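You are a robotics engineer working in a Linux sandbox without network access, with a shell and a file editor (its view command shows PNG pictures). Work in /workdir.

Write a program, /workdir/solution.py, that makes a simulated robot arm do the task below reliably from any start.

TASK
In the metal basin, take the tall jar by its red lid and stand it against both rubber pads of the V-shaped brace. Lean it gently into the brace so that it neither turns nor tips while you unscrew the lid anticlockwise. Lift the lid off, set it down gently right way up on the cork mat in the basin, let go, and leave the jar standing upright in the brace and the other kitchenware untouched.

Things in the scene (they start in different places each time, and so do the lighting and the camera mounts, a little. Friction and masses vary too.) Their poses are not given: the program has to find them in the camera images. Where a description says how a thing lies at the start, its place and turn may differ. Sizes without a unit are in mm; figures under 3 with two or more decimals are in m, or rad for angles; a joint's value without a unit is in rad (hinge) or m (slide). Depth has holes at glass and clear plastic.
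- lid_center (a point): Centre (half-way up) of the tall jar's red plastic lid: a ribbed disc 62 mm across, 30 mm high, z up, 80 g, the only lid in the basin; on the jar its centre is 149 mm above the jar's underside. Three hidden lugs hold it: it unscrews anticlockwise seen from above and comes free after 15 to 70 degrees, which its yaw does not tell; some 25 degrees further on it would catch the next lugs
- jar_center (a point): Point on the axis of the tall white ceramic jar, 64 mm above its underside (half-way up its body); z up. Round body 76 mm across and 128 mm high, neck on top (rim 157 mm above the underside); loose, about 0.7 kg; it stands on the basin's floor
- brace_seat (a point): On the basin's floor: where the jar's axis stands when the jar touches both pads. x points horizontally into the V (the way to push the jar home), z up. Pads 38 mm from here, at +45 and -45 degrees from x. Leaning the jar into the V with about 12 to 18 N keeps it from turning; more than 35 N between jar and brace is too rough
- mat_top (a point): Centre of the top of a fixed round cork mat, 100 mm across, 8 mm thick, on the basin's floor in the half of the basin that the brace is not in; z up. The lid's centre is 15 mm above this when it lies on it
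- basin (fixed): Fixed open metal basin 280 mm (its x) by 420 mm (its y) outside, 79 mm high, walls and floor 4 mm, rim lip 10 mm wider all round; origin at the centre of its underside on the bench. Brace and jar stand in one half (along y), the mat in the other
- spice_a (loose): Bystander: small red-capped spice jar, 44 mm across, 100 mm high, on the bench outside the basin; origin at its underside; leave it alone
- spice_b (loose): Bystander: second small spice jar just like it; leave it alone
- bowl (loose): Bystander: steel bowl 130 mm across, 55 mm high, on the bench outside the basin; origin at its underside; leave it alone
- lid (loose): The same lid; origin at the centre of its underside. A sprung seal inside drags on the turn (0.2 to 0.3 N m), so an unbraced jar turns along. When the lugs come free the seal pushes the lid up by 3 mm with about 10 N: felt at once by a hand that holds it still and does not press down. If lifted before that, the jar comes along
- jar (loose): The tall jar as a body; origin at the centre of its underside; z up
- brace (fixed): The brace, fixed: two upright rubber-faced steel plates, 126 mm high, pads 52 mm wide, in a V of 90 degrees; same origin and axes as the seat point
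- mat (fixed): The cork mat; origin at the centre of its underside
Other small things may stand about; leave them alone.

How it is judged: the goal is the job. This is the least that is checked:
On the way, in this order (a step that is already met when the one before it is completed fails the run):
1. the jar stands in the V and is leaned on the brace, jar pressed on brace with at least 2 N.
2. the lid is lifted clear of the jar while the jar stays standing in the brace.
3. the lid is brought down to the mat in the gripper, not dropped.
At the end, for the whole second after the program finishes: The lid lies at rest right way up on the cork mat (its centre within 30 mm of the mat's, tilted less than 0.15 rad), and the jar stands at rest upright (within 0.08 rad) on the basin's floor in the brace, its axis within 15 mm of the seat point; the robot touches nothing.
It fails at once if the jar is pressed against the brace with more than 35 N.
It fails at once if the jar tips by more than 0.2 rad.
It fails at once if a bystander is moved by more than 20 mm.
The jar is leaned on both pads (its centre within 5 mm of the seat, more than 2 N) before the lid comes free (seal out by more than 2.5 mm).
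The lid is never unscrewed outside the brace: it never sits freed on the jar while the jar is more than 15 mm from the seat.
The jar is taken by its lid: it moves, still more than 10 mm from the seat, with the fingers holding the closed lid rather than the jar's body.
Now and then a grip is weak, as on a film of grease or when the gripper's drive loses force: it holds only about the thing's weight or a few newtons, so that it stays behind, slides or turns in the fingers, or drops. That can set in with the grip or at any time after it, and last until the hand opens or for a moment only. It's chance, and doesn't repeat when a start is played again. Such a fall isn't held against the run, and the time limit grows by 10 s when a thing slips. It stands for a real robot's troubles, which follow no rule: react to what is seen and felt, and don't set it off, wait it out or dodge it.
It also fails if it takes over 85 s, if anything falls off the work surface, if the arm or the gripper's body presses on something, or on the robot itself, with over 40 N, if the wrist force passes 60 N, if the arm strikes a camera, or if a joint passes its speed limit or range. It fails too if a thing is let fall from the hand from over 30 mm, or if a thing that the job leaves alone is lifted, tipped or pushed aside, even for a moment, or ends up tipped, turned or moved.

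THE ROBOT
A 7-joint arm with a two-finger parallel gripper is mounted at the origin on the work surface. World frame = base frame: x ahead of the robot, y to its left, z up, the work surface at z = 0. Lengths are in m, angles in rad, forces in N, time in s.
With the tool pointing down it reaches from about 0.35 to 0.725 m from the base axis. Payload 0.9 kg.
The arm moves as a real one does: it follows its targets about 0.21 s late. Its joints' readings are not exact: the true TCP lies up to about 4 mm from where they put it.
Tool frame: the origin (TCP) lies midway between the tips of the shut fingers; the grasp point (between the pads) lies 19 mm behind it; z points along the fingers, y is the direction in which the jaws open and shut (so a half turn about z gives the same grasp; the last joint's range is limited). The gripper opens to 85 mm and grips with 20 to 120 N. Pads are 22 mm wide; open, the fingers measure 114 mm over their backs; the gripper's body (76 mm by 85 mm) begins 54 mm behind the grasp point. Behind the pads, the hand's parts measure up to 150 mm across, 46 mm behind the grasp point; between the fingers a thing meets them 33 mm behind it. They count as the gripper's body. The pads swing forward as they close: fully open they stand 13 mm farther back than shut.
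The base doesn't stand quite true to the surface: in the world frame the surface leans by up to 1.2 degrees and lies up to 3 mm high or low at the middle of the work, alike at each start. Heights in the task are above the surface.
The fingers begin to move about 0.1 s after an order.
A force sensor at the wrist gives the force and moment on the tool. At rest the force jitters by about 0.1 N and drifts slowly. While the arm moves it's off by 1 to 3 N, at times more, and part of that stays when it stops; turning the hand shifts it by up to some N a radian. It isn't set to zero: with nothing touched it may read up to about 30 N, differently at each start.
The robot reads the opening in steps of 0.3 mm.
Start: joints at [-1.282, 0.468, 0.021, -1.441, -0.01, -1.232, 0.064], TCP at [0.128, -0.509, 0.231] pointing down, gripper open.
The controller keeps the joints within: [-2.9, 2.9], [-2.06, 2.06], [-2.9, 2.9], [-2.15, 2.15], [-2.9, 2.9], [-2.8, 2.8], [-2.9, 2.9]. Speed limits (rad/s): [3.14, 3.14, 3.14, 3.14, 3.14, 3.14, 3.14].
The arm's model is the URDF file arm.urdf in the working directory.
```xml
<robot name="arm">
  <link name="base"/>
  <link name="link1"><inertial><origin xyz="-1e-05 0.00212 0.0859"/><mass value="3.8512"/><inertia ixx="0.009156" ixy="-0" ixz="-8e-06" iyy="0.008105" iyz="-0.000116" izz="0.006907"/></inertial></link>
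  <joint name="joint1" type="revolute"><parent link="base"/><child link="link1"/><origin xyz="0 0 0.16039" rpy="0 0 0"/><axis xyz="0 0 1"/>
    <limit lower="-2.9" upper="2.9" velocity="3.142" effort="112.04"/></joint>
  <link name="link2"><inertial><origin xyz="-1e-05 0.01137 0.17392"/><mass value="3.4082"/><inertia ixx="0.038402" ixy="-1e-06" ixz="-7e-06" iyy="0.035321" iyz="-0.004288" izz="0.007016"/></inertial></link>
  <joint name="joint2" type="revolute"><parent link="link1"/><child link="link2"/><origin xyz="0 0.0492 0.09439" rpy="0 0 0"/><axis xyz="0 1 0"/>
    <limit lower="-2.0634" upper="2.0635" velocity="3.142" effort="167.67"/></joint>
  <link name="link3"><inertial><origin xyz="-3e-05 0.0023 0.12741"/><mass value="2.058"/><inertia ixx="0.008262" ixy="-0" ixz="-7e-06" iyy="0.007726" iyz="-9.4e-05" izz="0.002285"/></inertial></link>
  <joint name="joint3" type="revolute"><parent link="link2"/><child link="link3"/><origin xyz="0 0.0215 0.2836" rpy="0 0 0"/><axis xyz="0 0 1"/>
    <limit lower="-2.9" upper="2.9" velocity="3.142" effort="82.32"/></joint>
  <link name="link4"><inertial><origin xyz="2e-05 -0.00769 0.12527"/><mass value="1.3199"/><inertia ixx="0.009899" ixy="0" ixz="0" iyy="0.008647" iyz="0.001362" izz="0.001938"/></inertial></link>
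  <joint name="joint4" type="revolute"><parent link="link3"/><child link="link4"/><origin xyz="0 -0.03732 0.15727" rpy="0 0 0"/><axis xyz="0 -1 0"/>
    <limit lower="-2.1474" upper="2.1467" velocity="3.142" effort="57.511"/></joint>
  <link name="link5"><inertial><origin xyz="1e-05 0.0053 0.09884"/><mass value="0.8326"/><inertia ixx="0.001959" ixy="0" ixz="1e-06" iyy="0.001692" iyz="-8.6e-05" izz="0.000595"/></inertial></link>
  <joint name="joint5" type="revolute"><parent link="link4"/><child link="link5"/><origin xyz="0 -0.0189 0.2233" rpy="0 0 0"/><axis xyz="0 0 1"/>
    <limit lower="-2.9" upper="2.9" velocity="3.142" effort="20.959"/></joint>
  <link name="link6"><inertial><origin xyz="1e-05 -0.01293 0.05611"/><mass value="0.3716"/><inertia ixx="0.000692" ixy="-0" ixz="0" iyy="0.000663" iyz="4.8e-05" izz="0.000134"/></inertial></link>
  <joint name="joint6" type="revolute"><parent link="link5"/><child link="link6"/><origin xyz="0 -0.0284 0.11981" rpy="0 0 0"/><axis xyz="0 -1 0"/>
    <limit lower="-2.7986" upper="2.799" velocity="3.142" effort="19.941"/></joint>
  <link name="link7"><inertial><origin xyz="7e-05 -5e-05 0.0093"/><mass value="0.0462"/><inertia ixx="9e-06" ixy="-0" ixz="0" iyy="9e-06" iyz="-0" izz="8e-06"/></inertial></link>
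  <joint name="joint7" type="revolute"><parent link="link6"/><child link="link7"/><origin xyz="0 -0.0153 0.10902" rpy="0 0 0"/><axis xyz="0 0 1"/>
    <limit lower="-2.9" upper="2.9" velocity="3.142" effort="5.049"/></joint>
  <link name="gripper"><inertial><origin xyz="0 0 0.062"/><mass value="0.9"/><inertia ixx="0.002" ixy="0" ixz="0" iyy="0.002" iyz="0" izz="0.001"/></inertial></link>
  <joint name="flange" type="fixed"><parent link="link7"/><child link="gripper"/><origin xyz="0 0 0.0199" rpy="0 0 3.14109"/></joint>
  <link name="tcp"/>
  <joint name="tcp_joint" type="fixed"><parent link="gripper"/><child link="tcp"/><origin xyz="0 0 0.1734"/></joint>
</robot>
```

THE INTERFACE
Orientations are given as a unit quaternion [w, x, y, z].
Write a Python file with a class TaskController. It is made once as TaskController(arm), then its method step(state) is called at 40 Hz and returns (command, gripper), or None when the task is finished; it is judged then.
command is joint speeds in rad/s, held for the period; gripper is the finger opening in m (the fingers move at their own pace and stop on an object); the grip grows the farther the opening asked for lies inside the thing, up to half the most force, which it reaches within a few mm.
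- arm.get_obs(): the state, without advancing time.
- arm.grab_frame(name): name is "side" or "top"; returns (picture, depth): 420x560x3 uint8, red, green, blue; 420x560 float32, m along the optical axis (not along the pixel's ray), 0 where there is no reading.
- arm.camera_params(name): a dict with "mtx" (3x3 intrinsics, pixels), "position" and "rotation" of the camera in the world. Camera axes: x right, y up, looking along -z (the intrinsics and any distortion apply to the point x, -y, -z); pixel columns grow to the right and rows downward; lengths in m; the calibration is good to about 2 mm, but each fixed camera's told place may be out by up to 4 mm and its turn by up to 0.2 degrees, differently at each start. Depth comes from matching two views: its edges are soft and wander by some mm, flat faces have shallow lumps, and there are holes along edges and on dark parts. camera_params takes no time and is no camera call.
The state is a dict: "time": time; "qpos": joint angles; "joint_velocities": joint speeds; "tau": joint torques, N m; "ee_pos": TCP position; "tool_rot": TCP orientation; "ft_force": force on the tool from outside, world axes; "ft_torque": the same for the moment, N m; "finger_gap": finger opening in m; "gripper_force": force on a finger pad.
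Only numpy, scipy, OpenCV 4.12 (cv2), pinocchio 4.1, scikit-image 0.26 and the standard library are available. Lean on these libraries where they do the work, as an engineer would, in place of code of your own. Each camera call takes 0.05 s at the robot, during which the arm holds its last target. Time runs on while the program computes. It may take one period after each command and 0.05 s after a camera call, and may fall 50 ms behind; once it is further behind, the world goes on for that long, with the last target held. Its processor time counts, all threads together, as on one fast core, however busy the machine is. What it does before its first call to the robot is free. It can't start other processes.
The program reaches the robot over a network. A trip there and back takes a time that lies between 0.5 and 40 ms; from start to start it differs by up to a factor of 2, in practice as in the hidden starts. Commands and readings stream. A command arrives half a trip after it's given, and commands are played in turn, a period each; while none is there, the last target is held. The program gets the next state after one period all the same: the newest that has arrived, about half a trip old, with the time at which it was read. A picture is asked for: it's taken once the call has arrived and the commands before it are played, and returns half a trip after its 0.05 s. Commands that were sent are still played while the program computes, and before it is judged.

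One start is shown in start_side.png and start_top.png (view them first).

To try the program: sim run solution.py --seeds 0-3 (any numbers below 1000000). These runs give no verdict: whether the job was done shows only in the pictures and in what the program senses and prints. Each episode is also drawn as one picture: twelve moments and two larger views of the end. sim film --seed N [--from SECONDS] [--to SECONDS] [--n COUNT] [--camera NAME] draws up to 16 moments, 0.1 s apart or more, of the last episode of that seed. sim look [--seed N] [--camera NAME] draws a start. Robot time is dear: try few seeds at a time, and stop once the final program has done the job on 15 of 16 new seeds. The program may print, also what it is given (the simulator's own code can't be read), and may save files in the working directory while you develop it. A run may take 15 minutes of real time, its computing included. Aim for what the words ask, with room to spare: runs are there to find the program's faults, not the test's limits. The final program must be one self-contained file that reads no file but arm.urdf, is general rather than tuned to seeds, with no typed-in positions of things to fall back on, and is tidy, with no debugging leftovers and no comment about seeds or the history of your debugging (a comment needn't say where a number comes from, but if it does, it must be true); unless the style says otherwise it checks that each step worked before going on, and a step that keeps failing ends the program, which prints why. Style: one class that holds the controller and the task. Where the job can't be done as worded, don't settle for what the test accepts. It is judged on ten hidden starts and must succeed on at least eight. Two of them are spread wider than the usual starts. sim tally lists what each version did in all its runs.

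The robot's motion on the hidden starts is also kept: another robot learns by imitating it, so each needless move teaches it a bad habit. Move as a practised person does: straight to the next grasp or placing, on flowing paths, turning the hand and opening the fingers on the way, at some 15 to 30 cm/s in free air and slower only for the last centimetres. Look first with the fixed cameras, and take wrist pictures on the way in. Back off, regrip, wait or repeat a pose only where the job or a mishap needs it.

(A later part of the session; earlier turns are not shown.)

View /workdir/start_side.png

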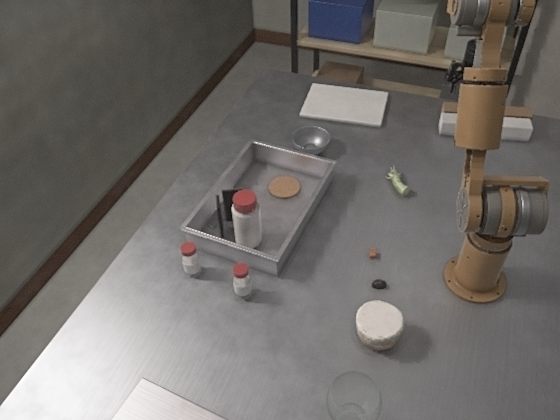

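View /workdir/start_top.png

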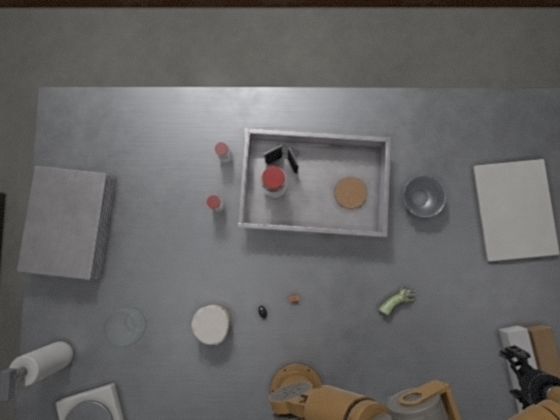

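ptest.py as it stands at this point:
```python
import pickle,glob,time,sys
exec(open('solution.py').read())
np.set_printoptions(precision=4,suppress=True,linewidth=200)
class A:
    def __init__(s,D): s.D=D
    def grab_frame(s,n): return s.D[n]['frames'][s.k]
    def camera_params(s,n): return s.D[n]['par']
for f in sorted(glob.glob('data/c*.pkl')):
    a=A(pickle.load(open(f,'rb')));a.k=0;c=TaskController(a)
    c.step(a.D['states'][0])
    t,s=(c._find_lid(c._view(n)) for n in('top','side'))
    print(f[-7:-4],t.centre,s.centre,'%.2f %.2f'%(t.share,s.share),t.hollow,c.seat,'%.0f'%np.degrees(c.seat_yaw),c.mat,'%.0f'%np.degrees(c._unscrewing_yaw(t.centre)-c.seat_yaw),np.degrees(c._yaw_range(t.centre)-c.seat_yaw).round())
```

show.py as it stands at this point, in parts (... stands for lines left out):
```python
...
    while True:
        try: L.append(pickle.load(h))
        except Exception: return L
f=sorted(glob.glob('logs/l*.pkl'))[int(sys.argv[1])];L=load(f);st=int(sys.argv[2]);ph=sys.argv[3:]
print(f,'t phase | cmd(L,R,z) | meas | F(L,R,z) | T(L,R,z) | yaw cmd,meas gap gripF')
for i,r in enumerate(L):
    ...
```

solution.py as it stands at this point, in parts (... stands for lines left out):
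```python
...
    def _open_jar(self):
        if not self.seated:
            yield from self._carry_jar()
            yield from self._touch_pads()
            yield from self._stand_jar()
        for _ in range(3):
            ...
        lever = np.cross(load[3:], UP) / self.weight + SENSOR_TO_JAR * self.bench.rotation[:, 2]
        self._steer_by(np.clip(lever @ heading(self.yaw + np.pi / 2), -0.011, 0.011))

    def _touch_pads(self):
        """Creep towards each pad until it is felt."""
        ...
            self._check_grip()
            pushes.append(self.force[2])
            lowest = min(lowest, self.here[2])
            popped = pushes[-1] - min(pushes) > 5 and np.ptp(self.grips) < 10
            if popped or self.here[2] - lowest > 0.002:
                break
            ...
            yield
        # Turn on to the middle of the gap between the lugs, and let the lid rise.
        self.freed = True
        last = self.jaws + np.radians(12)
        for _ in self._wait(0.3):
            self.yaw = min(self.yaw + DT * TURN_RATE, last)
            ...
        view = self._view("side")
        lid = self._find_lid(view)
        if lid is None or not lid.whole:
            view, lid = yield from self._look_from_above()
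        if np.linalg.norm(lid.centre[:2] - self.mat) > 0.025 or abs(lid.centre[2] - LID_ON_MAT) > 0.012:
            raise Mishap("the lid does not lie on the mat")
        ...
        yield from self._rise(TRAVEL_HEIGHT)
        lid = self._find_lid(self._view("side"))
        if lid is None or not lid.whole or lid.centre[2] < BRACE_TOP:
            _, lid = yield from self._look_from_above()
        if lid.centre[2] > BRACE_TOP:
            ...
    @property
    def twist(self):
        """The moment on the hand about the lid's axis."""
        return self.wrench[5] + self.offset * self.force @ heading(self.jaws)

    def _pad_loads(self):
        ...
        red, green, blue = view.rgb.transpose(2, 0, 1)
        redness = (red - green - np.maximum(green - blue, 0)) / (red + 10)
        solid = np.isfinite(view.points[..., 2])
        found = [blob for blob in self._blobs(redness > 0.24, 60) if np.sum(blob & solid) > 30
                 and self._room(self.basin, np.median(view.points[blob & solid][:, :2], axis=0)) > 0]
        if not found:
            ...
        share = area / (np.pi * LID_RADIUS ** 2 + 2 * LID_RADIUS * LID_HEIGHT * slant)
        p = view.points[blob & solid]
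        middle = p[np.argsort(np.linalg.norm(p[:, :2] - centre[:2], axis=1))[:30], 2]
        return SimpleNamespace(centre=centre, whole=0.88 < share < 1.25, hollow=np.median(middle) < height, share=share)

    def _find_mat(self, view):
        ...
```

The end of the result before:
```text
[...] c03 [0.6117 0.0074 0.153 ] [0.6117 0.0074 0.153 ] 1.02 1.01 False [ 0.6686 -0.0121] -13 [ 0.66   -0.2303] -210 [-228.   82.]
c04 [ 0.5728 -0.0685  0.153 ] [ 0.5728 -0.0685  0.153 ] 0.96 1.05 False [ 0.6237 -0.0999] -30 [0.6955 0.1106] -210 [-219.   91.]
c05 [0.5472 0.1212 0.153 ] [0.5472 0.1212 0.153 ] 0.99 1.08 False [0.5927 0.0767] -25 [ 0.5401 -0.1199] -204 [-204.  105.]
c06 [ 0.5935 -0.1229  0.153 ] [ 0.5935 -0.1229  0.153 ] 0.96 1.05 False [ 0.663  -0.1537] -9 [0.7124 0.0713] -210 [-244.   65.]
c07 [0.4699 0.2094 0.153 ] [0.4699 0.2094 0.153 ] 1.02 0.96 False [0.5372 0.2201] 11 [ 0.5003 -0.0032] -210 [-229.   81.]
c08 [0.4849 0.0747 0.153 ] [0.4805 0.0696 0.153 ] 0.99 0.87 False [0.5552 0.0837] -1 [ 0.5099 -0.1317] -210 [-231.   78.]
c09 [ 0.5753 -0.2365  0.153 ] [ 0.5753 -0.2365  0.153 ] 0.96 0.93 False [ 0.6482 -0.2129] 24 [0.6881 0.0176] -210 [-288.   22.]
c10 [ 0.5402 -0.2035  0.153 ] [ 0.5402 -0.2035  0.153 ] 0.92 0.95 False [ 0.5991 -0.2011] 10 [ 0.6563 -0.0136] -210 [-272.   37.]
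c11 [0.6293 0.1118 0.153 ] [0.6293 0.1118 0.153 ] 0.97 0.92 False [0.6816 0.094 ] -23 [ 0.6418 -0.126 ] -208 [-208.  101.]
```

```bash
cd /workdir; python - <<'E'
s=open('solution.py').read()
s=s.replace("return self.wrench[5] + self.offset","return self.wrench[3:] @ self.bench.rotation[:, 2] + self.offset")
s=s.replace("redness > 0.24","redness > 0.19")
open('solution.py','w').write(s)
E
python ptest.py | cut -c1-70; cat solution.py wrap.py > dev.py;  sim run dev.py --seeds 2-2; python show.py -1 3 | tail -n +44
```

```text
c00 [ 0.5662 -0.1536  0.153 ] [ 0.5662 -0.1536  0.153 ] 1.07 1.08 Fals
c01 [0.6064 0.0743 0.153 ] [0.6064 0.0743 0.153 ] 1.08 1.14 False [0.6
c02 [ 0.5836 -0.0082  0.153 ] [ 0.5836 -0.0082  0.153 ] 1.05 1.09 Fals
c03 [0.6119 0.0071 0.153 ] [0.6119 0.0071 0.153 ] 1.10 1.09 False [ 0.
c04 [ 0.5724 -0.0685  0.153 ] [ 0.5724 -0.0685  0.153 ] 1.05 1.12 Fals
c05 [0.5473 0.1213 0.153 ] [0.5473 0.1213 0.153 ] 1.05 1.13 False [0.5
c06 [ 0.5938 -0.123   0.153 ] [ 0.5938 -0.123   0.153 ] 1.03 1.15 Fals
c07 [0.47   0.2095 0.153 ] [0.47   0.2095 0.153 ] 1.09 1.01 False [0.5
c08 [0.4832 0.073  0.153 ] [0.4832 0.073  0.153 ] 1.06 0.96 False [0.5
c09 [ 0.5754 -0.237   0.153 ] [ 0.5754 -0.237   0.153 ] 1.05 1.03 Fals
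c10 [ 0.5405 -0.2039  0.153 ] [ 0.5405 -0.2039  0.153 ] 0.99 1.05 Fals
c11 [0.6293 0.1122 0.153 ] [0.6293 0.1122 0.153 ] 1.04 1.02 False [0.6
seed 2: ran (16.0 s, 0.09 s of it while the program computed)
  peaks (forces smoothed over 0.04 s; joint_speed as a share of its limit): {'wrist_N': 20.27, 'joint_speed': 0.42}
  printed:
    /workdir/logs/l1799213865001.pkl
    Done: the lid lies on the mat and the jar stands in the brace.
seed 2 drawn, picture: /workdir/pics/film_17_2.png
1 run
 3.38 reach  |-41.2 -43.4 139.0|-40.3 -42.8 150.2| -2.0   4.1 -14.6|-0.20  0.04  0.03|-30.0 -30.1 85.1  0| 0.03
 3.45 reach  |-41.2 -43.4 139.0|-40.5 -42.9 145.7| -1.6   3.2 -15.4|-0.20  0.05  0.04|-30.0 -30.1 85.1  0| 0.03
 3.52 reach  |-41.2 -43.4 139.0|-40.5 -43.0 143.1| -1.2   4.1 -14.9|-0.19  0.04  0.04|-30.0 -30.0 85.1  0| 0.04
 3.60 grip   |-41.2 -43.4 139.0|-40.5 -43.1 141.7| -1.5   4.0 -14.7|-0.19  0.04  0.03|-30.0 -30.0 85.1  0| 0.03
 3.67 grip   |-41.2 -43.4 139.0|-40.5 -43.1 140.9| -1.8   4.4 -14.9|-0.19  0.05  0.03|-30.0 -30.0 85.1  0| 0.03
 3.75 grip   |-41.2 -43.4 139.0|-40.6 -43.2 140.5| -0.1  -0.5  -0.0|-0.00 -0.00  0.01|-30.0 -30.0 81.5  0| 0.00
 3.83 grip   |-41.2 -43.4 139.0|-40.6 -43.2 140.2| -0.0  -0.5   0.1|-0.00 -0.01  0.00|-30.0 -30.0 71.7  0| 0.00
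 3.90 carry_j|-41.2 -43.4 146.3|-40.5 -43.5 140.3| -3.1  -5.3  18.3| 0.43 -0.61 -0.01|-30.0 -30.0 61.0 52|-0.02
 3.98 carry_j|-41.2 -43.4 146.3|-40.4 -43.3 140.4| -1.9  -3.3  16.0| 0.29 -0.43 -0.02|-30.0 -29.9 61.0 64|-0.02
 4.05 carry_j|-41.2 -43.4 146.3|-40.5 -43.3 140.5|  1.3  -0.8   5.4|-0.12  0.21 -0.01|-30.0 -30.0 61.0 63|-0.01
 4.12 carry_j|-41.2 -43.4 146.3|-40.9 -43.4 140.6|  1.6   0.7  -2.2|-0.46  0.45  0.04|-30.0 -29.9 61.0 65| 0.03
 4.20 carry_j|-41.0 -43.2 146.3|-42.4 -44.0 140.8|  0.3  -0.6  -6.5|-0.15  0.26  0.02|-30.0 -30.0 60.6 66| 0.03
 4.28 carry_j|-39.0 -40.9 146.3|-43.6 -44.4 141.2| -0.0  -0.4  -9.4|-0.01 -0.07 -0.00|-30.0 -30.0 60.6 67| 0.00
 4.35 carry_j|-35.1 -36.6 146.3|-43.4 -44.3 142.2| -0.5  -0.9 -10.2| 0.06 -0.02 -0.01|-30.0 -30.0 60.6 67|-0.01
 4.42 carry_j|-31.1 -32.3 146.3|-41.1 -43.5 144.4| -1.1  -0.9 -10.4| 0.03 -0.03  0.00|-30.0 -29.9 60.6 67|-0.00
 4.50 carry_j|-27.1 -28.0 146.3|-37.5 -41.4 147.6| -1.2  -2.6  -7.6| 0.10  0.03  0.01|-30.0 -29.8 60.6 67|-0.00
 4.58 carry_j|-23.1 -23.7 146.3|-33.5 -37.6 149.0|  0.7  -1.2  -8.8| 0.04  0.10 -0.01|-30.0 -29.8 60.6 67| 0.00
 4.65 carry_j|-19.0 -19.4 146.3|-30.2 -33.3 148.6| -0.1   0.2  -8.7| 0.01  0.04  0.00|-30.0 -29.9 60.6 67| 0.00
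 4.72 carry_j|-15.0 -15.2 146.3|-26.9 -29.0 147.7|  0.6  -0.2  -9.3| 0.00  0.01 -0.00|-30.0 -29.9 60.6 67|-0.00
 4.80 carry_j|-10.9 -10.9 146.3|-23.2 -24.5 147.2|  0.7  -0.8 -10.3| 0.00  0.03 -0.00|-30.0 -30.0 60.6 67|-0.00
 4.88 carry_j| -6.7  -6.8 146.3|-19.3 -20.1 147.0|  0.7   0.1  -9.4|-0.01  0.04  0.00|-30.0 -30.0 60.6 67| 0.00
 4.95 carry_j| -3.9  -3.9 146.3|-15.2 -15.8 146.9| -0.0  -0.3 -10.4|-0.00  0.05  0.00|-30.0 -30.0 60.6 67| 0.00
 5.00 touch_p| -9.2  -1.6 146.3|-18.5 -11.4 146.9| -0.6  -0.3 -11.9|-0.02  0.06 -0.00|-30.0 -30.0 60.6 67| 0.00
 5.03 touch_p| -8.9  -1.3 146.3|-17.2 -10.0 146.9| -0.1  -0.3 -10.5|-0.02  0.06 -0.00|-30.0 -30.0 60.6 67| 0.00
 5.10 touch_p| -8.0  -0.4 146.3|-13.6  -6.4 146.8|  1.1   1.0 -10.9|-0.06  0.12  0.00|-30.0 -30.0 60.6 67| 0.00
 5.17 touch_p| -7.1   0.5 146.3|-11.2  -3.9 146.7|  0.3   0.3 -10.1|-0.05  0.10  0.01|-30.0 -30.0 60.6 67| 0.00
 5.25 touch_p| -6.2   1.4 146.3| -9.7  -2.2 146.7|  0.4  -0.4  -9.5|-0.02  0.06  0.01|-30.0 -30.0 60.6 67| 0.01
 5.33 touch_p| -5.3   2.3 146.3| -8.5  -1.0 146.7|  0.4  -0.5  -9.9|-0.00  0.06  0.00|-30.0 -30.0 60.6 67| 0.01
 5.40 touch_p| -4.4   3.2 146.3| -7.3   0.1 146.9| -0.1  -1.2  -9.5|-0.00  0.06  0.00|-30.0 -30.0 60.6 67| 0.01
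 5.47 touch_p| -3.5   4.1 146.3| -6.4   1.0 146.9| -1.3  -1.3  -9.2| 0.25 -0.22  0.02|-30.0 -30.0 60.6 67| 0.02
 5.55 touch_p| -5.6   5.0 146.3| -6.2   1.7 146.7| -3.5  -2.3  -8.5| 0.36 -0.57  0.06|-30.0 -30.0 60.6 67| 0.06
 5.62 touch_p| -5.9   5.9 146.3| -6.0   2.2 146.5| -4.3  -4.6  -6.3| 0.81 -0.83  0.05|-30.0 -30.0 60.6 67| 0.09
 5.65 stand_j| -5.9   3.8 145.5| -6.1   2.3 146.5| -4.5  -5.1  -6.9| 0.90 -0.86  0.05|-30.0 -30.0 60.6 67| 0.09
 5.70 stand_j| -6.0   3.7 144.0| -6.0   2.4 146.5| -3.9  -6.1  -6.5| 1.15 -0.79  0.06|-30.0 -30.0 60.6 67| 0.09
 5.78 stand_j| -6.1   3.4 141.8| -6.1   2.4 146.5| -3.9  -6.3  -6.2| 1.19 -0.76  0.07|-30.0 -30.0 60.6 67| 0.10
 5.85 stand_j| -6.2   3.1 139.5| -6.1   2.4 146.5| -4.0  -6.3  -6.1| 1.20 -0.76  0.06|-30.0 -30.0 60.6 67| 0.10
 5.92 stand_j| -6.4   2.8 138.5| -5.9   2.5 146.2| -6.7  -5.7  -1.7| 1.06 -1.16 -0.02|-30.0 -30.0 60.6 68| 0.05
 6.00 stand_j| -6.7   2.6 138.1| -5.7   2.7 145.1| -6.6  -4.9  -2.0| 0.87 -1.22 -0.00|-30.0 -30.0 60.6 68| 0.03
 6.08 stand_j| -7.0   2.4 137.8| -5.7   2.6 143.6| -6.1  -4.5  -2.8| 0.72 -1.05 -0.00|-30.0 -30.0 60.6 68| 0.03
 6.15 stand_j| -7.2   2.3 137.4| -5.8   2.6 142.4| -4.6  -4.1  -4.4| 0.59 -0.89 -0.00|-30.0 -30.0 60.6 68| 0.03
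 6.22 stand_j| -7.3   2.2 137.0| -5.9   2.6 141.5| -4.0  -3.1  -5.0| 0.51 -0.77 -0.00|-30.0 -30.0 60.6 68| 0.02
 6.30 stand_j| -7.4   2.2 136.6| -5.9   2.5 140.9| -3.2  -2.3  -5.4| 0.48 -0.72  0.01|-30.0 -30.0 60.6 68| 0.02
 6.35 lean   | -7.3   2.3 136.5| -5.9   2.5 140.5| -4.4  -4.0   2.2| 0.67 -0.90  0.00|-30.0 -30.0 60.6 68| 0.02
 6.38 lean   | -7.1   2.5 136.5| -5.9   2.5 140.5| -4.9  -4.1   4.2| 0.75 -1.00  0.00|-30.0 -30.0 60.6 68| 0.03
 6.45 lean   | -6.6   2.9 136.9| -5.7   2.7 140.5| -5.0  -3.5   4.8| 0.62 -1.01 -0.01|-30.0 -30.0 60.6 68| 0.02
 6.53 lean   | -6.1   3.4 137.3| -5.6   2.7 140.5| -5.5  -3.3   4.6| 0.60 -1.04 -0.01|-30.0 -30.0 60.6 68| 0.01
 6.60 lean   | -5.7   3.8 137.7| -5.6   2.7 140.5| -5.6  -3.3   4.5| 0.59 -1.03 -0.02|-30.0 -30.0 60.6 68| 0.01
 6.67 lean   | -5.2   4.3 138.2| -5.6   2.7 140.5| -5.7  -3.5   5.6| 0.62 -1.07 -0.01|-30.0 -30.0 60.6 68| 0.01
 6.75 lean   | -4.7   4.7 138.6| -5.1   2.9 140.5| -4.8  -3.3   4.1| 0.60 -1.07 -0.02|-30.0 -30.0 60.6 68| 0.01
 6.83 lean   | -4.3   5.2 139.0| -5.0   3.1 140.5| -5.3  -4.2   3.5| 0.74 -1.11 -0.00|-30.0 -30.0 60.6 68| 0.02
 6.90 lean   | -3.8   5.6 139.3| -5.0   3.1 140.5| -6.3  -5.4   2.9| 0.88 -1.19 -0.01|-30.0 -30.0 60.6 68| 0.03
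 6.97 lean   | -3.4   5.8 139.6| -4.9   3.2 140.5| -7.3  -6.4   2.2| 1.01 -1.29 -0.02|-30.0 -30.0 60.6 68| 0.03
 7.05 lean   | -3.1   6.1 139.8| -4.9   3.3 140.5| -7.9  -7.5   2.0| 1.13 -1.39 -0.03|-30.0 -30.0 60.6 68| 0.03
 7.12 lean   | -2.9   6.2 140.0| -4.9   3.3 140.5| -8.3  -7.9   1.6| 1.25 -1.49 -0.03|-30.0 -30.0 60.6 68| 0.02
 7.20 lean   | -2.6   6.3 140.2| -4.9   3.3 140.5| -9.1  -8.5   1.4| 1.36 -1.57 -0.04|-30.0 -30.0 60.6 68| 0.02
 7.28 unscrew| -2.5   6.4 140.4| -4.8   3.4 140.6| -9.8  -8.8   1.4| 1.45 -1.66 -0.05|-29.3 -30.0 60.6 68| 0.01
 7.35 unscrew| -2.4   6.4 140.6| -4.8   3.4 140.6|-10.3  -9.5   0.6| 1.48 -1.71 -0.08|-27.1 -30.0 60.6 68| 0.01
 7.42 unscrew| -2.3   6.4 140.8| -4.7   3.5 140.6| -9.9  -8.9  -0.2| 1.59 -1.66 -0.20|-25.0 -29.6 60.6 68|-0.09
 7.50 unscrew| -2.1   6.4 140.9| -4.6   3.4 140.7| -8.3 -11.2  -0.9| 1.91 -1.48 -0.27|-22.8 -28.5 60.6 68|-0.19
 7.58 unscrew| -1.8   6.2 141.0| -4.4   3.4 140.7| -7.6 -11.3  -0.6| 2.03 -1.41 -0.28|-20.7 -27.0 60.6 68|-0.21
 7.65 unscrew| -1.5   6.1 141.1| -4.3   3.4 140.7| -7.9 -11.9  -1.4| 2.15 -1.34 -0.28|-18.5 -25.2 60.6 68|-0.21
 7.72 unscrew| -1.2   5.9 141.2| -4.2   3.4 140.7| -7.8 -12.3  -2.8| 2.28 -1.32 -0.29|-16.4 -23.3 60.6 68|-0.22
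 7.80 unscrew| -1.0   5.6 141.1| -4.2   3.4 140.8| -8.1 -13.8  -1.0| 2.40 -1.33 -0.32|-14.2 -21.3 60.6 68|-0.23
 7.88 unscrew| -0.7   5.3 141.2| -4.2   3.5 140.8| -8.3 -13.7  -0.6| 2.53 -1.37 -0.33|-12.1 -19.3 60.6 68|-0.25
 7.95 unscrew| -0.5   5.0 141.3| -4.2   3.5 140.8| -9.3 -13.9  -0.5| 2.50 -1.47 -0.33| -9.9 -17.2 60.6 68|-0.25
 8.03 unscrew| -0.4   4.7 141.5| -4.1   3.4 140.8| -9.4 -13.5   0.3| 2.39 -1.60 -0.32| -7.8 -15.1 60.6 68|-0.24
 8.10 unscrew| -0.2   4.3 141.7| -3.9   3.3 140.8| -9.3 -12.7   1.6| 2.31 -1.73 -0.31| -5.6 -12.9 60.6 68|-0.23
 8.18 unscrew| -0.1   4.1 141.9| -3.8   3.2 140.8|-10.9 -12.4   0.4| 2.24 -1.84 -0.30| -3.5 -10.8 60.6 68|-0.22
 8.25 unscrew| -0.1   3.9 142.1| -3.6   3.1 140.8|-11.2 -12.9   0.4| 2.17 -1.93 -0.29| -1.4  -8.7 60.6 68|-0.21
 8.32 unscrew| -0.1   3.7 142.3| -3.5   3.0 140.8|-12.1 -12.3   0.6| 2.13 -2.04 -0.29|  0.6  -6.5 60.6 68|-0.21
 8.40 unscrew| -0.1   3.4 142.5| -3.4   2.9 140.8|-12.1 -12.1   1.2| 2.13 -2.17 -0.30|  2.4  -4.4 60.6 68|-0.20
 8.47 unscrew| -0.2   3.3 142.8| -3.2   2.8 140.8|-12.7 -10.9   2.3| 2.12 -2.30 -0.31|  4.6  -2.4 60.6 68|-0.23
 8.55 unscrew| -0.3   3.2 143.1| -3.2   2.8 140.8|-13.7 -11.8   3.5| 2.01 -2.43 -0.32|  6.5  -0.4 60.6 69|-0.22
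 8.62 unscrew| -0.5   3.1 143.4| -3.2   2.8 140.8|-13.0  -9.8   0.9| 1.76 -2.15 -0.32|  8.4   1.6 60.6 68|-0.23
 8.70 unscrew| -0.5   3.1 143.6| -3.3   2.8 140.9|-10.7  -8.6  -1.0| 1.50 -1.77 -0.29| 10.5   3.6 60.6 68|-0.22
 8.78 unscrew| -0.4   3.2 143.6| -3.4   2.9 140.9|-10.0  -7.2  -2.7| 1.36 -1.56 -0.28| 12.7   5.5 60.6 68|-0.21
 8.85 unscrew| -0.3   3.4 143.5| -3.4   2.9 141.0| -9.8  -7.5  -2.5| 1.32 -1.50 -0.27| 14.8   7.6 60.6 68|-0.20
 8.93 unscrew| -0.1   3.5 143.5| -3.4   2.9 141.0| -9.3  -7.7  -3.6| 1.32 -1.46 -0.26| 17.0   9.6 60.6 68|-0.20
 9.00 unscrew|  0.0   3.6 143.4| -3.4   3.0 141.0|-10.4  -8.2  -2.7| 1.39 -1.48 -0.26| 19.1  11.7 60.6 68|-0.19
 9.07 unscrew|  0.1   3.8 143.3| -3.4   3.0 141.1|-10.3  -8.1  -2.4| 1.46 -1.56 -0.25| 21.2  13.9 60.6 68|-0.18
 9.15 unscrew|  0.2   3.9 143.3| -3.3   3.1 141.1|-10.3  -7.4  -2.0| 1.53 -1.67 -0.25| 23.4  16.0 60.6 68|-0.19
 9.22 unscrew|  0.3   4.0 143.3| -3.3   3.2 141.2|-10.6  -8.3  -2.3| 1.53 -1.78 -0.25| 25.5  18.2 60.6 68|-0.18
 9.30 unscrew|  0.4   4.1 143.4| -3.2   3.2 141.2|-11.6  -8.1   0.1| 1.51 -1.91 -0.25| 27.7  20.3 60.6 68|-0.17
 9.38 unscrew|  0.3   4.2 143.5| -3.2   3.3 141.4|-12.4  -8.6   1.6| 1.53 -2.02 -0.24| 29.8  22.5 60.6 68|-0.16
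 9.45 unscrew|  0.3   4.2 143.9| -3.1   3.5 141.6|-12.9  -8.0   3.1| 1.50 -2.24 -0.21| 32.0  24.6 60.6 68|-0.13
 9.53 unscrew|  0.1   4.3 144.3| -3.1   3.9 142.2|-17.0  -7.9   7.2| 1.64 -2.84 -0.14| 34.1  26.8 60.6 69|-0.08
 9.60 unscrew| -0.3   4.5 145.0| -3.0   4.0 143.0|-16.5  -7.2   7.2| 1.58 -2.91 -0.18| 36.3  29.0 60.6 69|-0.08
 9.68 unscrew| -0.6   4.6 145.7| -2.9   4.1 143.5|-15.7  -7.6   7.6| 1.48 -2.81 -0.17| 37.4  31.2 60.6 69|-0.08
 9.75 unscrew| -0.9   4.8 146.4| -2.9   4.2 143.9|-14.6  -6.0   5.9| 1.32 -2.59 -0.15| 37.4  33.3 60.6 69|-0.07
 9.78 lift_li| -1.1   4.8 146.5| -2.9   4.2 144.1|-15.1  -5.7   5.6| 1.27 -2.52 -0.14| 37.4  33.9 60.6 69|-0.06
 9.82 lift_li| -2.0   4.4 147.0| -2.8   4.2 144.4|-12.7  -4.8   1.2| 1.11 -2.26 -0.11| 37.4  34.9 60.6 68|-0.04
 9.90 lift_li| -3.5   3.9 147.9| -2.9   4.2 144.4|-10.1  -3.5  -1.4| 0.81 -1.67 -0.07| 37.4  35.9 60.6 68|-0.02
 9.97 lift_li| -4.6   3.6 149.4| -2.9   4.2 144.6| -8.0  -1.7  -2.7| 0.53 -1.30 -0.02| 37.4  36.5 60.6 68| 0.01
10.05 lift_li| -5.1   3.4 152.4| -3.0   4.3 145.4| -5.7  -1.5  -2.3| 0.35 -0.90  0.01| 37.4  36.9 60.6 68| 0.04
10.12 lift_li| -5.5   3.3 155.4| -3.1   4.2 147.0| -4.1  -0.4  -2.8| 0.28 -0.61  0.01| 37.4  37.1 60.6 68| 0.04
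10.20 lift_li| -5.8   3.3 158.4| -3.0   4.2 149.2| -4.7  -0.5  -2.5| 0.29 -0.60  0.01| 37.4  37.2 60.6 68| 0.04
10.28 lift_li| -6.2   3.2 161.4| -3.1   4.2 152.0| -3.1  -0.5  -2.4| 0.29 -0.41  0.02| 37.4  37.2 60.6 68| 0.04
10.30 lay_lid| -6.2   3.2 162.6| -3.2   4.2 153.0| -1.6  -0.4  -2.4| 0.29 -0.24  0.01| 37.4  37.3 60.6 68| 0.04
10.35 lay_lid| -6.2   3.2 166.4| -3.6   4.0 155.1| -1.5  -1.1  -2.1| 0.36 -0.09  0.03| 37.4  37.3 60.6 68| 0.03
10.43 lay_lid| -6.2   3.2 175.2| -4.6   3.7 158.0| -0.0  -0.3  -1.4| 0.20  0.21  0.04| 37.4  37.3 60.6 68| 0.03
10.50 lay_lid| -6.2   3.2 183.8| -5.6   3.3 161.8| -0.3  -0.7  -1.3| 0.18  0.18  0.04| 37.4  37.3 60.6 68| 0.03
10.57 lay_lid| -5.6   2.5 188.8| -5.8   3.3 167.8|  0.2  -0.9  -2.3| 0.17  0.20  0.03| 37.4  37.3 60.6 68| 0.03
10.65 lay_lid| -1.9  -2.9 192.2| -5.6   3.5 175.2|  1.4  -0.7  -2.0| 0.18  0.18  0.03| 37.4  37.3 60.6 68| 0.03
10.72 lay_lid|  4.4 -12.1 194.4| -5.3   3.7 182.0|  0.3  -1.2  -1.0| 0.17  0.20  0.03| 37.4  37.3 60.6 68| 0.02
10.80 lay_lid| 13.1 -24.6 195.8| -4.1   2.4 187.3| -0.7   0.7  -0.4| 0.11  0.15  0.03| 37.4  37.2 60.6 68| 0.03
10.88 lay_lid| 23.9 -40.4 196.4| -0.4  -2.9 191.4| -1.1  -0.1  -0.3| 0.11  0.16  0.03| 37.4  37.2 60.6 68| 0.04
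10.95 lay_lid| 35.8 -57.6 196.3|  5.9 -11.9 195.9| -0.1   0.9  -0.3| 0.13  0.15  0.04| 37.4  37.2 60.6 68| 0.03
11.03 lay_lid| 47.7 -74.9 196.0| 14.7 -24.2 198.4| -0.8  -0.2   0.0| 0.14  0.17  0.03| 37.4  37.2 60.6 68| 0.04
11.10 lay_lid| 59.6 -92.1 195.3| 24.7 -38.9 199.1| -2.5  -0.9  -0.8| 0.16  0.17  0.03| 37.4  37.3 60.6 68| 0.03
11.18 lay_lid| 71.5 -109.3 194.2| 35.6 -54.6 199.3| -0.3  -1.2  -1.2| 0.16  0.18  0.03| 37.4  37.4 60.6 68| 0.03
11.25 lay_lid| 83.4 -126.5 192.8| 47.1 -71.1 199.2| -1.3  -0.1  -1.1| 0.17  0.18  0.04| 37.4  37.4 60.6 68| 0.03
11.32 lay_lid| 95.2 -143.6 190.9| 58.7 -88.0 198.7| -1.6  -0.6  -2.1| 0.18  0.18  0.03| 37.4  37.4 60.6 68| 0.03
11.40 lay_lid|105.3 -158.3 185.6| 70.5 -105.0 197.8| -0.5   0.9   0.3| 0.18  0.18  0.03| 37.4  37.4 60.6 68| 0.03
11.47 lay_lid|113.0 -169.4 175.7| 82.3 -122.1 196.4|  0.3  -1.2  -0.2| 0.20  0.20  0.04| 37.4  37.4 60.6 68| 0.03
11.55 lay_lid|118.7 -177.7 160.6| 93.6 -138.2 193.3|  0.8  -0.3   0.3| 0.20  0.21  0.04| 37.4  37.5 60.6 68| 0.03
11.62 lay_lid|122.2 -182.9 140.9|103.3 -152.5 187.3|  1.5  -0.6  -1.8| 0.21  0.21  0.02| 37.4  37.5 60.6 68| 0.02
11.70 lay_lid|123.5 -184.7 120.2|110.2 -164.3 177.3|  0.4  -2.0  -0.5| 0.23  0.17  0.04| 37.4  37.5 60.6 68| 0.03
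11.78 lay_lid|123.6 -184.9 101.6|116.5 -173.2 163.0|  0.3  -0.9  -0.7| 0.23  0.16  0.03| 37.4  37.5 60.6 68| 0.03
11.85 lay_lid|123.6 -184.9  86.2|121.8 -178.8 146.8|  1.1   1.5   0.7| 0.21  0.23  0.03| 37.4  37.5 60.6 68| 0.03
11.93 lay_lid|123.6 -184.9  73.5|124.2 -182.1 129.0|  0.6  -0.9  -0.6| 0.20  0.21  0.03| 37.4  37.5 60.6 68| 0.02
12.00 lay_lid|123.6 -184.9  62.9|125.1 -183.8 111.8| -0.3   0.3  -0.1| 0.19  0.19  0.05| 37.4  37.5 60.6 68| 0.03
12.07 lay_lid|123.6 -184.9  54.1|125.6 -184.6  96.5|  1.0  -1.3  -1.6| 0.19  0.20  0.04| 37.4  37.5 60.6 68| 0.03
12.15 lay_lid|123.6 -184.9  46.9|125.9 -184.9  83.3|  1.3  -1.2  -2.2| 0.18  0.19  0.03| 37.4  37.4 60.6 68| 0.02
12.22 lay_lid|123.6 -184.9  40.8|126.0 -185.1  72.0|  2.0   1.4  -0.9| 0.18  0.19  0.04| 37.4  37.4 60.6 68| 0.02
12.30 lay_lid|123.6 -184.9  35.8|125.8 -185.1  61.8|  0.6   0.1  -0.9| 0.17  0.18  0.02| 37.4  37.4 60.6 68| 0.02
12.38 lay_lid|123.6 -184.9  31.7|125.3 -185.2  53.0| -0.0  -0.7  -1.7| 0.18  0.19  0.04| 37.4  37.4 60.6 68| 0.03
12.45 lay_lid|123.6 -184.9  27.2|124.9 -185.3  45.7|  0.5  -0.3  -0.8| 0.18  0.19  0.02| 37.4  37.4 60.6 68| 0.03
12.53 lay_lid|123.6 -184.9  24.5|124.7 -185.3  39.8|  0.3   0.8  -1.7| 0.18  0.18  0.03| 37.4  37.4 60.6 68| 0.03
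12.60 lay_lid|123.6 -184.9  22.3|124.6 -185.3  34.6| -0.6   0.1  -1.6| 0.18  0.20  0.04| 37.4  37.4 60.6 68| 0.03
12.68 lay_lid|123.6 -184.9  20.4|124.4 -185.3  30.4| -0.2  -0.3  -0.6| 0.18  0.19  0.03| 37.4  37.4 60.6 68| 0.03
12.75 lay_lid|123.6 -184.9  18.9|124.3 -185.4  27.1|  1.0  -0.5  -0.7| 0.18  0.19  0.02| 37.4  37.4 60.6 68| 0.02
12.82 lay_lid|123.6 -184.9  17.6|124.3 -185.4  24.5|  0.3  -1.1  -0.6| 0.18  0.19  0.03| 37.4  37.4 60.6 68| 0.03
12.90 lay_lid|123.6 -184.9  16.6|124.3 -185.4  22.3| -0.1  -0.8  -1.3| 0.18  0.19  0.03| 37.4  37.4 60.6 68| 0.03
12.97 lay_lid|123.6 -184.9  15.7|124.3 -185.4  20.6|  0.3  -0.3  -1.2| 0.18  0.19  0.03| 37.4  37.4 60.6 68| 0.03
13.05 lay_lid|123.6 -184.9  14.8|124.3 -185.4  19.1|  0.6  -0.7  -1.1| 0.18  0.19  0.03| 37.4  37.4 60.6 68| 0.03
13.12 lay_lid|123.6 -184.9  13.9|124.2 -185.4  17.9|  0.3  -0.4  -0.7| 0.18  0.19  0.04| 37.4  37.4 60.6 68| 0.03
13.20 lay_lid|123.6 -184.9  13.0|124.2 -185.4  16.8|  0.1  -0.1  -1.2| 0.18  0.20  0.03| 37.4  37.4 60.6 68| 0.03
13.28 lay_lid|123.6 -184.9  12.1|124.2 -185.4  15.8|  0.3  -1.0  -0.9| 0.18  0.19  0.03| 37.4  37.4 60.6 68| 0.03
13.35 lay_lid|123.6 -184.9  11.2|124.2 -185.4  14.9|  0.3  -0.4  -1.5| 0.18  0.19  0.03| 37.4  37.4 60.6 68| 0.03
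13.43 lay_lid|123.6 -184.9  10.3|124.2 -185.4  13.9| -0.3  -0.2  -0.0| 0.18  0.20  0.04| 37.4  37.4 60.6 68| 0.03
13.50 lay_lid|123.6 -184.9   9.4|124.2 -185.4  13.8| -2.6  -1.1   5.7| 0.30 -0.10  0.03| 37.4  37.4 60.6 69| 0.05
13.53 let_go |125.2 -191.5  13.8|125.2 -191.5  13.8| -2.4  -0.9   6.1| 0.24 -0.10  0.03| 37.4  37.4 60.6 69| 0.03
13.57 let_go |125.2 -191.5  13.8|125.4 -191.5  13.7| -3.7  -1.5   9.6| 0.33 -0.25  0.02| 37.4  37.4 60.6 69| 0.02
13.65 let_go |125.2 -191.5  13.8|125.4 -191.5  13.6|  1.4   0.1   1.3| 0.15  0.37  0.04| 37.4  37.4 61.3 42| 0.03
13.70 rise   |125.2 -191.5  14.1|125.3 -191.5  13.1| -0.0   0.1   0.1| 0.17  0.20  0.04| 37.4  37.4 67.8  0| 0.04
13.72 rise   |125.2 -191.5  14.7|125.2 -191.5  12.9| -0.6  -0.3  -1.2| 0.17  0.17  0.03| 37.4  37.4 71.1  0| 0.03
13.80 rise   |125.2 -191.5  19.1|125.1 -191.5  12.7|  0.3  -0.2  -0.5| 0.17  0.20  0.04| 37.4  37.4 77.9  0| 0.03
13.88 rise   |125.2 -191.5  27.5|124.4 -191.5  12.7|  0.0  -0.3  -1.0| 0.17  0.18  0.03| 37.4  37.4 77.9  0| 0.03
13.95 rise   |125.2 -191.5  39.6|123.7 -191.5  13.5|  0.2  -0.6  -0.9| 0.18  0.19  0.03| 37.4  37.4 77.9  0| 0.03
14.03 rise   |125.2 -191.5  55.6|123.3 -191.5  17.4| -0.6  -0.0  -1.3| 0.17  0.19  0.04| 37.4  37.4 77.9  0| 0.03
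14.10 rise   |125.2 -191.5  75.3|123.8 -191.3  26.4|  1.4   0.5  -1.2| 0.17  0.20  0.03| 37.4  37.4 77.9  0| 0.03
14.18 rise   |125.2 -191.5  93.9|124.6 -191.1  39.6|  1.0  -0.2  -0.2| 0.18  0.20  0.03| 37.4  37.4 77.9  0| 0.02
14.25 rise   |125.2 -191.5 108.6|125.3 -190.9  55.5| -0.2  -0.8  -0.6| 0.18  0.19  0.04| 37.4  37.4 77.9  0| 0.03
14.32 rise   |125.2 -191.5 119.5|125.7 -190.6  72.6|  1.8  -0.7  -1.5| 0.18  0.20  0.03| 37.4  37.4 77.9  0| 0.03
14.40 rise   |125.2 -191.5 126.6|126.1 -190.3  88.9|  0.6   1.1  -1.6| 0.17  0.19  0.02| 37.4  37.4 77.9  0| 0.03
14.47 rise   |125.2 -191.5 129.6|126.3 -190.1 103.0| -0.6  -0.0   0.5| 0.18  0.19  0.03| 37.4  37.4 77.9  0| 0.03
14.55 rise   |125.2 -191.5 130.0|126.3 -190.0 114.1| -0.9  -0.9  -0.8| 0.17  0.19  0.02| 37.4  37.4 77.9  0| 0.03
offset [0.0, np.float64(6.2)]
```

View /workdir/pics/film_17_2.png

```bash
cd /workdir; python - <<'E'
s=open('solution.py').read()
s=s.replace("popped = pushes[-1] - min(pushes) > 5 and np.ptp(self.grips) < 10","popped = pushes[-1] - min(pushes) > 5 and pushes[-1] > 3 and np.ptp(self.grips) < 10")
s=s.replace("np.radians(12)","np.radians(9)").replace("ease=0.4)","ease=0.32)").replace("share < 1.25","share < 1.3")
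open('solution.py','w').write(s)
E
cat > summ.py <<'E'
import pickle,sys,glob,numpy as np,itertools
from scipy.spatial.transform import Rotation as Rot
def load(f):
    L=[];h=open(f,'rb')
    while True:
        try: L.append(pickle.load(h))
        except Exception: return L
fs=sorted(glob.glob('logs/l*.pkl'));n=int(sys.argv[1])
for k,f in enumerate(fs[-n:]):
    L=load(f);a=L[0]['seat_yaw'];B=np.array([[np.cos(a+np.pi/4),np.sin(a+np.pi/4),0],[np.cos(a-np.pi/4),np.sin(a-np.pi/4),0],[0,0,1]]);s=np.r_[L[0]['seat0'],0]
    out=[]
    for ph,g in itertools.groupby(L,key=lambda r:r['phase']):
        g=list(g);F=np.array([r['F'] for r in g]);t=g[-1]['time']-g[0]['time'];x=''
        if ph=='carry_jar': x=' W%.1f'%-np.median(F[len(F)//2:,2])
        if ph=='touch_pads': x=' e%.1f'%(g[-1]['offset']*1e3)
        if ph=='stand_jar': x=' Fh%.0f'%np.hypot(F[:,0],F[:,1]).max()
        if ph=='lean': x=' at%s'%(B@(g[-1]['here']-s)*1e3).round(1)
        if ph=='unscrew': h=np.hypot(F[:,0],F[:,1]);x=' %.0fdeg Fh%.0f-%.0f Fz%.0f..%.0f tw%.2f minload%.1f'%(np.degrees(g[-1]['yaw']-g[0]['yaw']),h.min(),h.max(),F[:,2].min(),F[:,2].max(),np.median([r['twist'] for r in g]),min(r['loads'].min() for r in g))
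        if ph=='lift_lid': x=' Fz%.0f'%F[:,2].min()
        if ph=='let_go': x=' Fz%.0f'%F[:,2].max()
        gf=[r['gripper_force'] for r in g[2:]]
        if ph not in('reach','grip','let_go','rise','look_from_above') and gf and min(gf)<50: x+=' GRIP%.0f'%min(gf)
        out.append('%s %.1f%s'%(ph[:6],t,x))
    print(k-n,f[-9:-4],'|'.join(out))
E
cat solution.py wrap.py > dev.py;  sim run dev.py --seeds 3-8 | grep -v drawn; python summ.py 6
```

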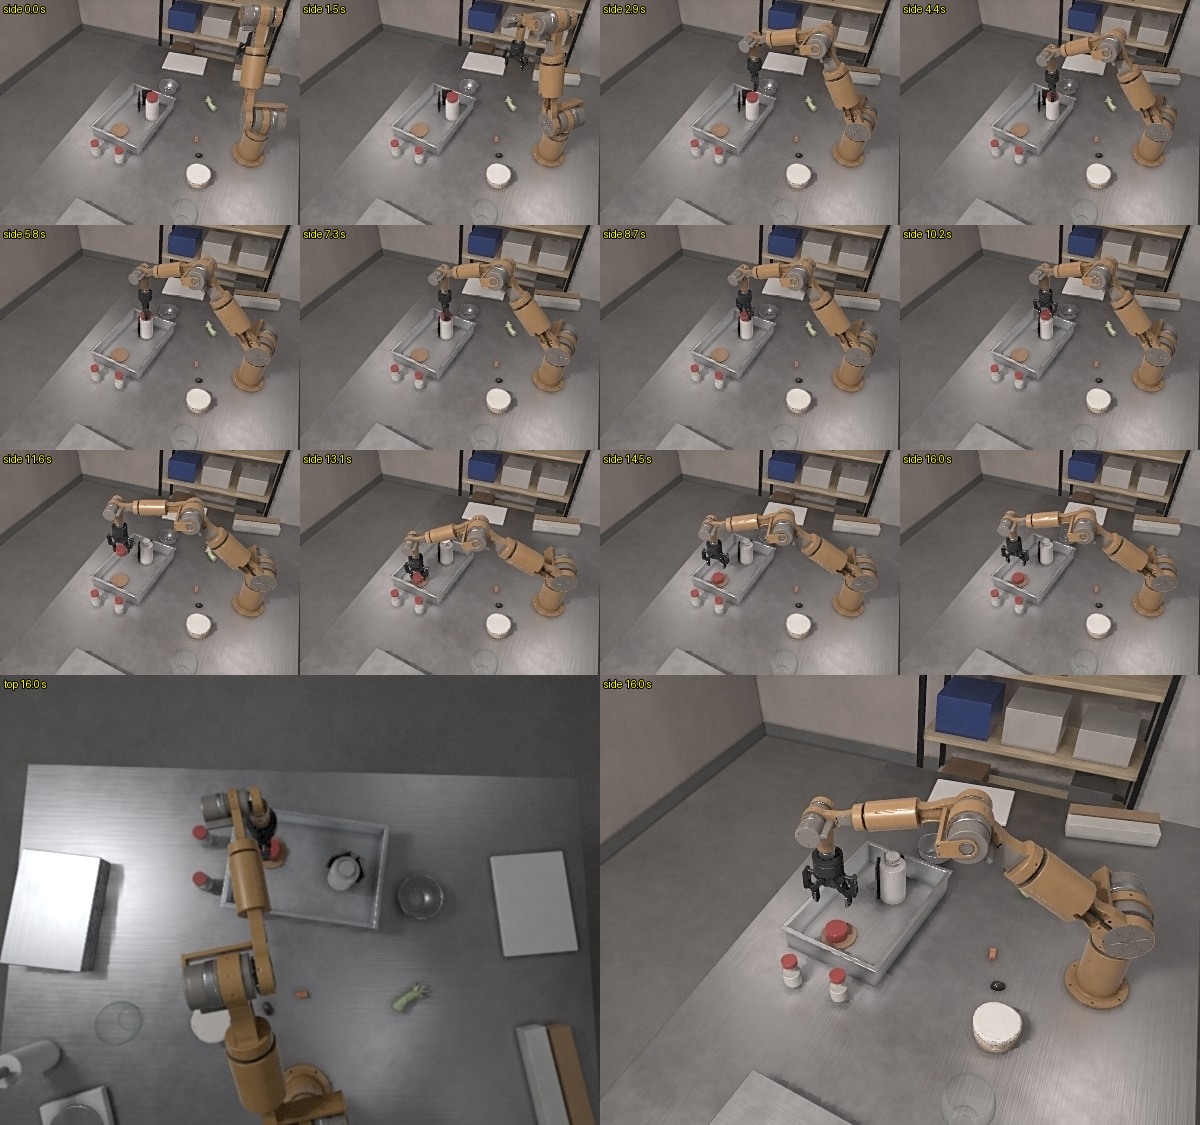

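```text
seed 3: ran (16.92 s, 0.1 s of it while the program computed)
  peaks (forces smoothed over 0.04 s; joint_speed as a share of its limit): {'wrist_N': 20.6, 'joint_speed': 0.36}
  printed:
    /workdir/logs/l1799213910694.pkl
    Done: the lid lies on the mat and the jar stands in the brace.
seed 4: ran (16.04 s, 0.08 s of it while the program computed)
  peaks (forces smoothed over 0.04 s; joint_speed as a share of its limit): {'wrist_N': 20.26, 'joint_speed': 0.38}
  printed:
    /workdir/logs/l1799213910638.pkl
    Done: the lid lies on the mat and the jar stands in the brace.
seed 5: ran (20.45 s, 0.1 s of it while the program computed)
  peaks (forces smoothed over 0.04 s; joint_speed as a share of its limit): {'wrist_N': 18.97, 'joint_speed': 0.39}
  printed:
    /workdir/logs/l1799213910533.pkl
    At 5.2 s: the jar stayed behind.
    At 7.1 s: the jar stayed behind.
    Done: the lid lies on the mat and the jar stands in the brace.
seed 6: ran (16.17 s, 0.09 s of it while the program computed)
  peaks (forces smoothed over 0.04 s; joint_speed as a share of its limit): {'wrist_N': 21.17, 'joint_speed': 0.35}
  printed:
    /workdir/logs/l1799213910619.pkl
    Done: the lid lies on the mat and the jar stands in the brace.
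seed 7: ran (15.77 s, 0.07 s of it while the program computed)
  peaks (forces smoothed over 0.04 s; joint_speed as a share of its limit): {'wrist_N': 20.89, 'joint_speed': 0.34}
  printed:
    /workdir/logs/l1799213931250.pkl
    Done: the lid lies on the mat and the jar stands in the brace.
seed 8: ran (15.82 s, 0.08 s of it while the program computed)
  peaks (forces smoothed over 0.04 s; joint_speed as a share of its limit): {'wrist_N': 20.24, 'joint_speed': 0.36}
  printed:
    /workdir/logs/l1799213932782.pkl
    Done: the lid lies on the mat and the jar stands in the brace.
6 run
-6 10533 reach 4.1|grip 0.3|carry_ 0.8 W0.7 GRIP4|let_go 0.1 Fz0|reach 0.5|grip 0.3|carry_ 0.8 W1.9 GRIP18|let_go 0.1 Fz0|reach 0.5|grip 0.3|carry_ 1.1 W5.7|touch_ 1.2 e7.5|stand_ 0.5 Fh8|lean 0.8 at[  2.9   2.2 140.4]|unscre 2.6 66deg Fh9-18 Fz-6..9 tw-0.21 minload1.1|lift_l 0.5 Fz-2|lay_li 2.9|let_go 0.2 Fz19|rise 0.9
-5 10619 reach 3.5|grip 0.3|carry_ 1.3 W7.3|touch_ 0.9 e-1.2|stand_ 0.6 Fh8|lean 1.3 at[  3.6   5.1 140.8]|unscre 2.2 55deg Fh11-19 Fz-3..10 tw-0.47 minload-4.5 GRIP19|lift_l 0.6 Fz-2 GRIP13|lay_li 2.8|let_go 0.1 Fz9|rise 0.9
-4 10638 reach 4.0|grip 0.3|carry_ 1.1 W8.9|touch_ 1.0 e-0.5|stand_ 0.7 Fh9|lean 0.8 at[  6.   -0.9 140.8]|unscre 1.8 46deg Fh12-19 Fz-3..10 tw-0.22 minload3.2|lift_l 0.6 Fz-3|lay_li 3.0|let_go 0.1 Fz13|rise 0.9
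-3 10694 reach 3.9|grip 0.3|carry_ 1.1 W7.3|touch_ 1.0 e-2.2|stand_ 0.5 Fh8|lean 1.5 at[  6.6   0.7 140.9]|unscre 2.3 59deg Fh13-19 Fz-3..10 tw-0.25 minload0.3|lift_l 0.5 Fz-3|lay_li 3.0|let_go 0.1 Fz10|rise 0.9
-2 31250 reach 4.2|grip 0.3|carry_ 1.2 W7.6|touch_ 1.0 e-1.1|stand_ 0.5 Fh9|lean 1.2 at[  6.3   1.1 141. ]|unscre 1.2 28deg Fh13-19 Fz-2..10 tw-0.19 minload3.0|lift_l 0.6 Fz-3|lay_li 3.0|let_go 0.1 Fz20|rise 0.9
-1 32782 reach 3.8|grip 0.3|carry_ 1.2 W7.3|touch_ 0.9 e-3.6|stand_ 0.6 Fh9|lean 1.1 at[  7.2  -0.8 140.9]|unscre 1.8 45deg Fh13-19 Fz-3..10 tw-0.19 minload3.9|lift_l 0.6 Fz-3|lay_li 3.0|let_go 0.2 Fz19|rise 0.9
```

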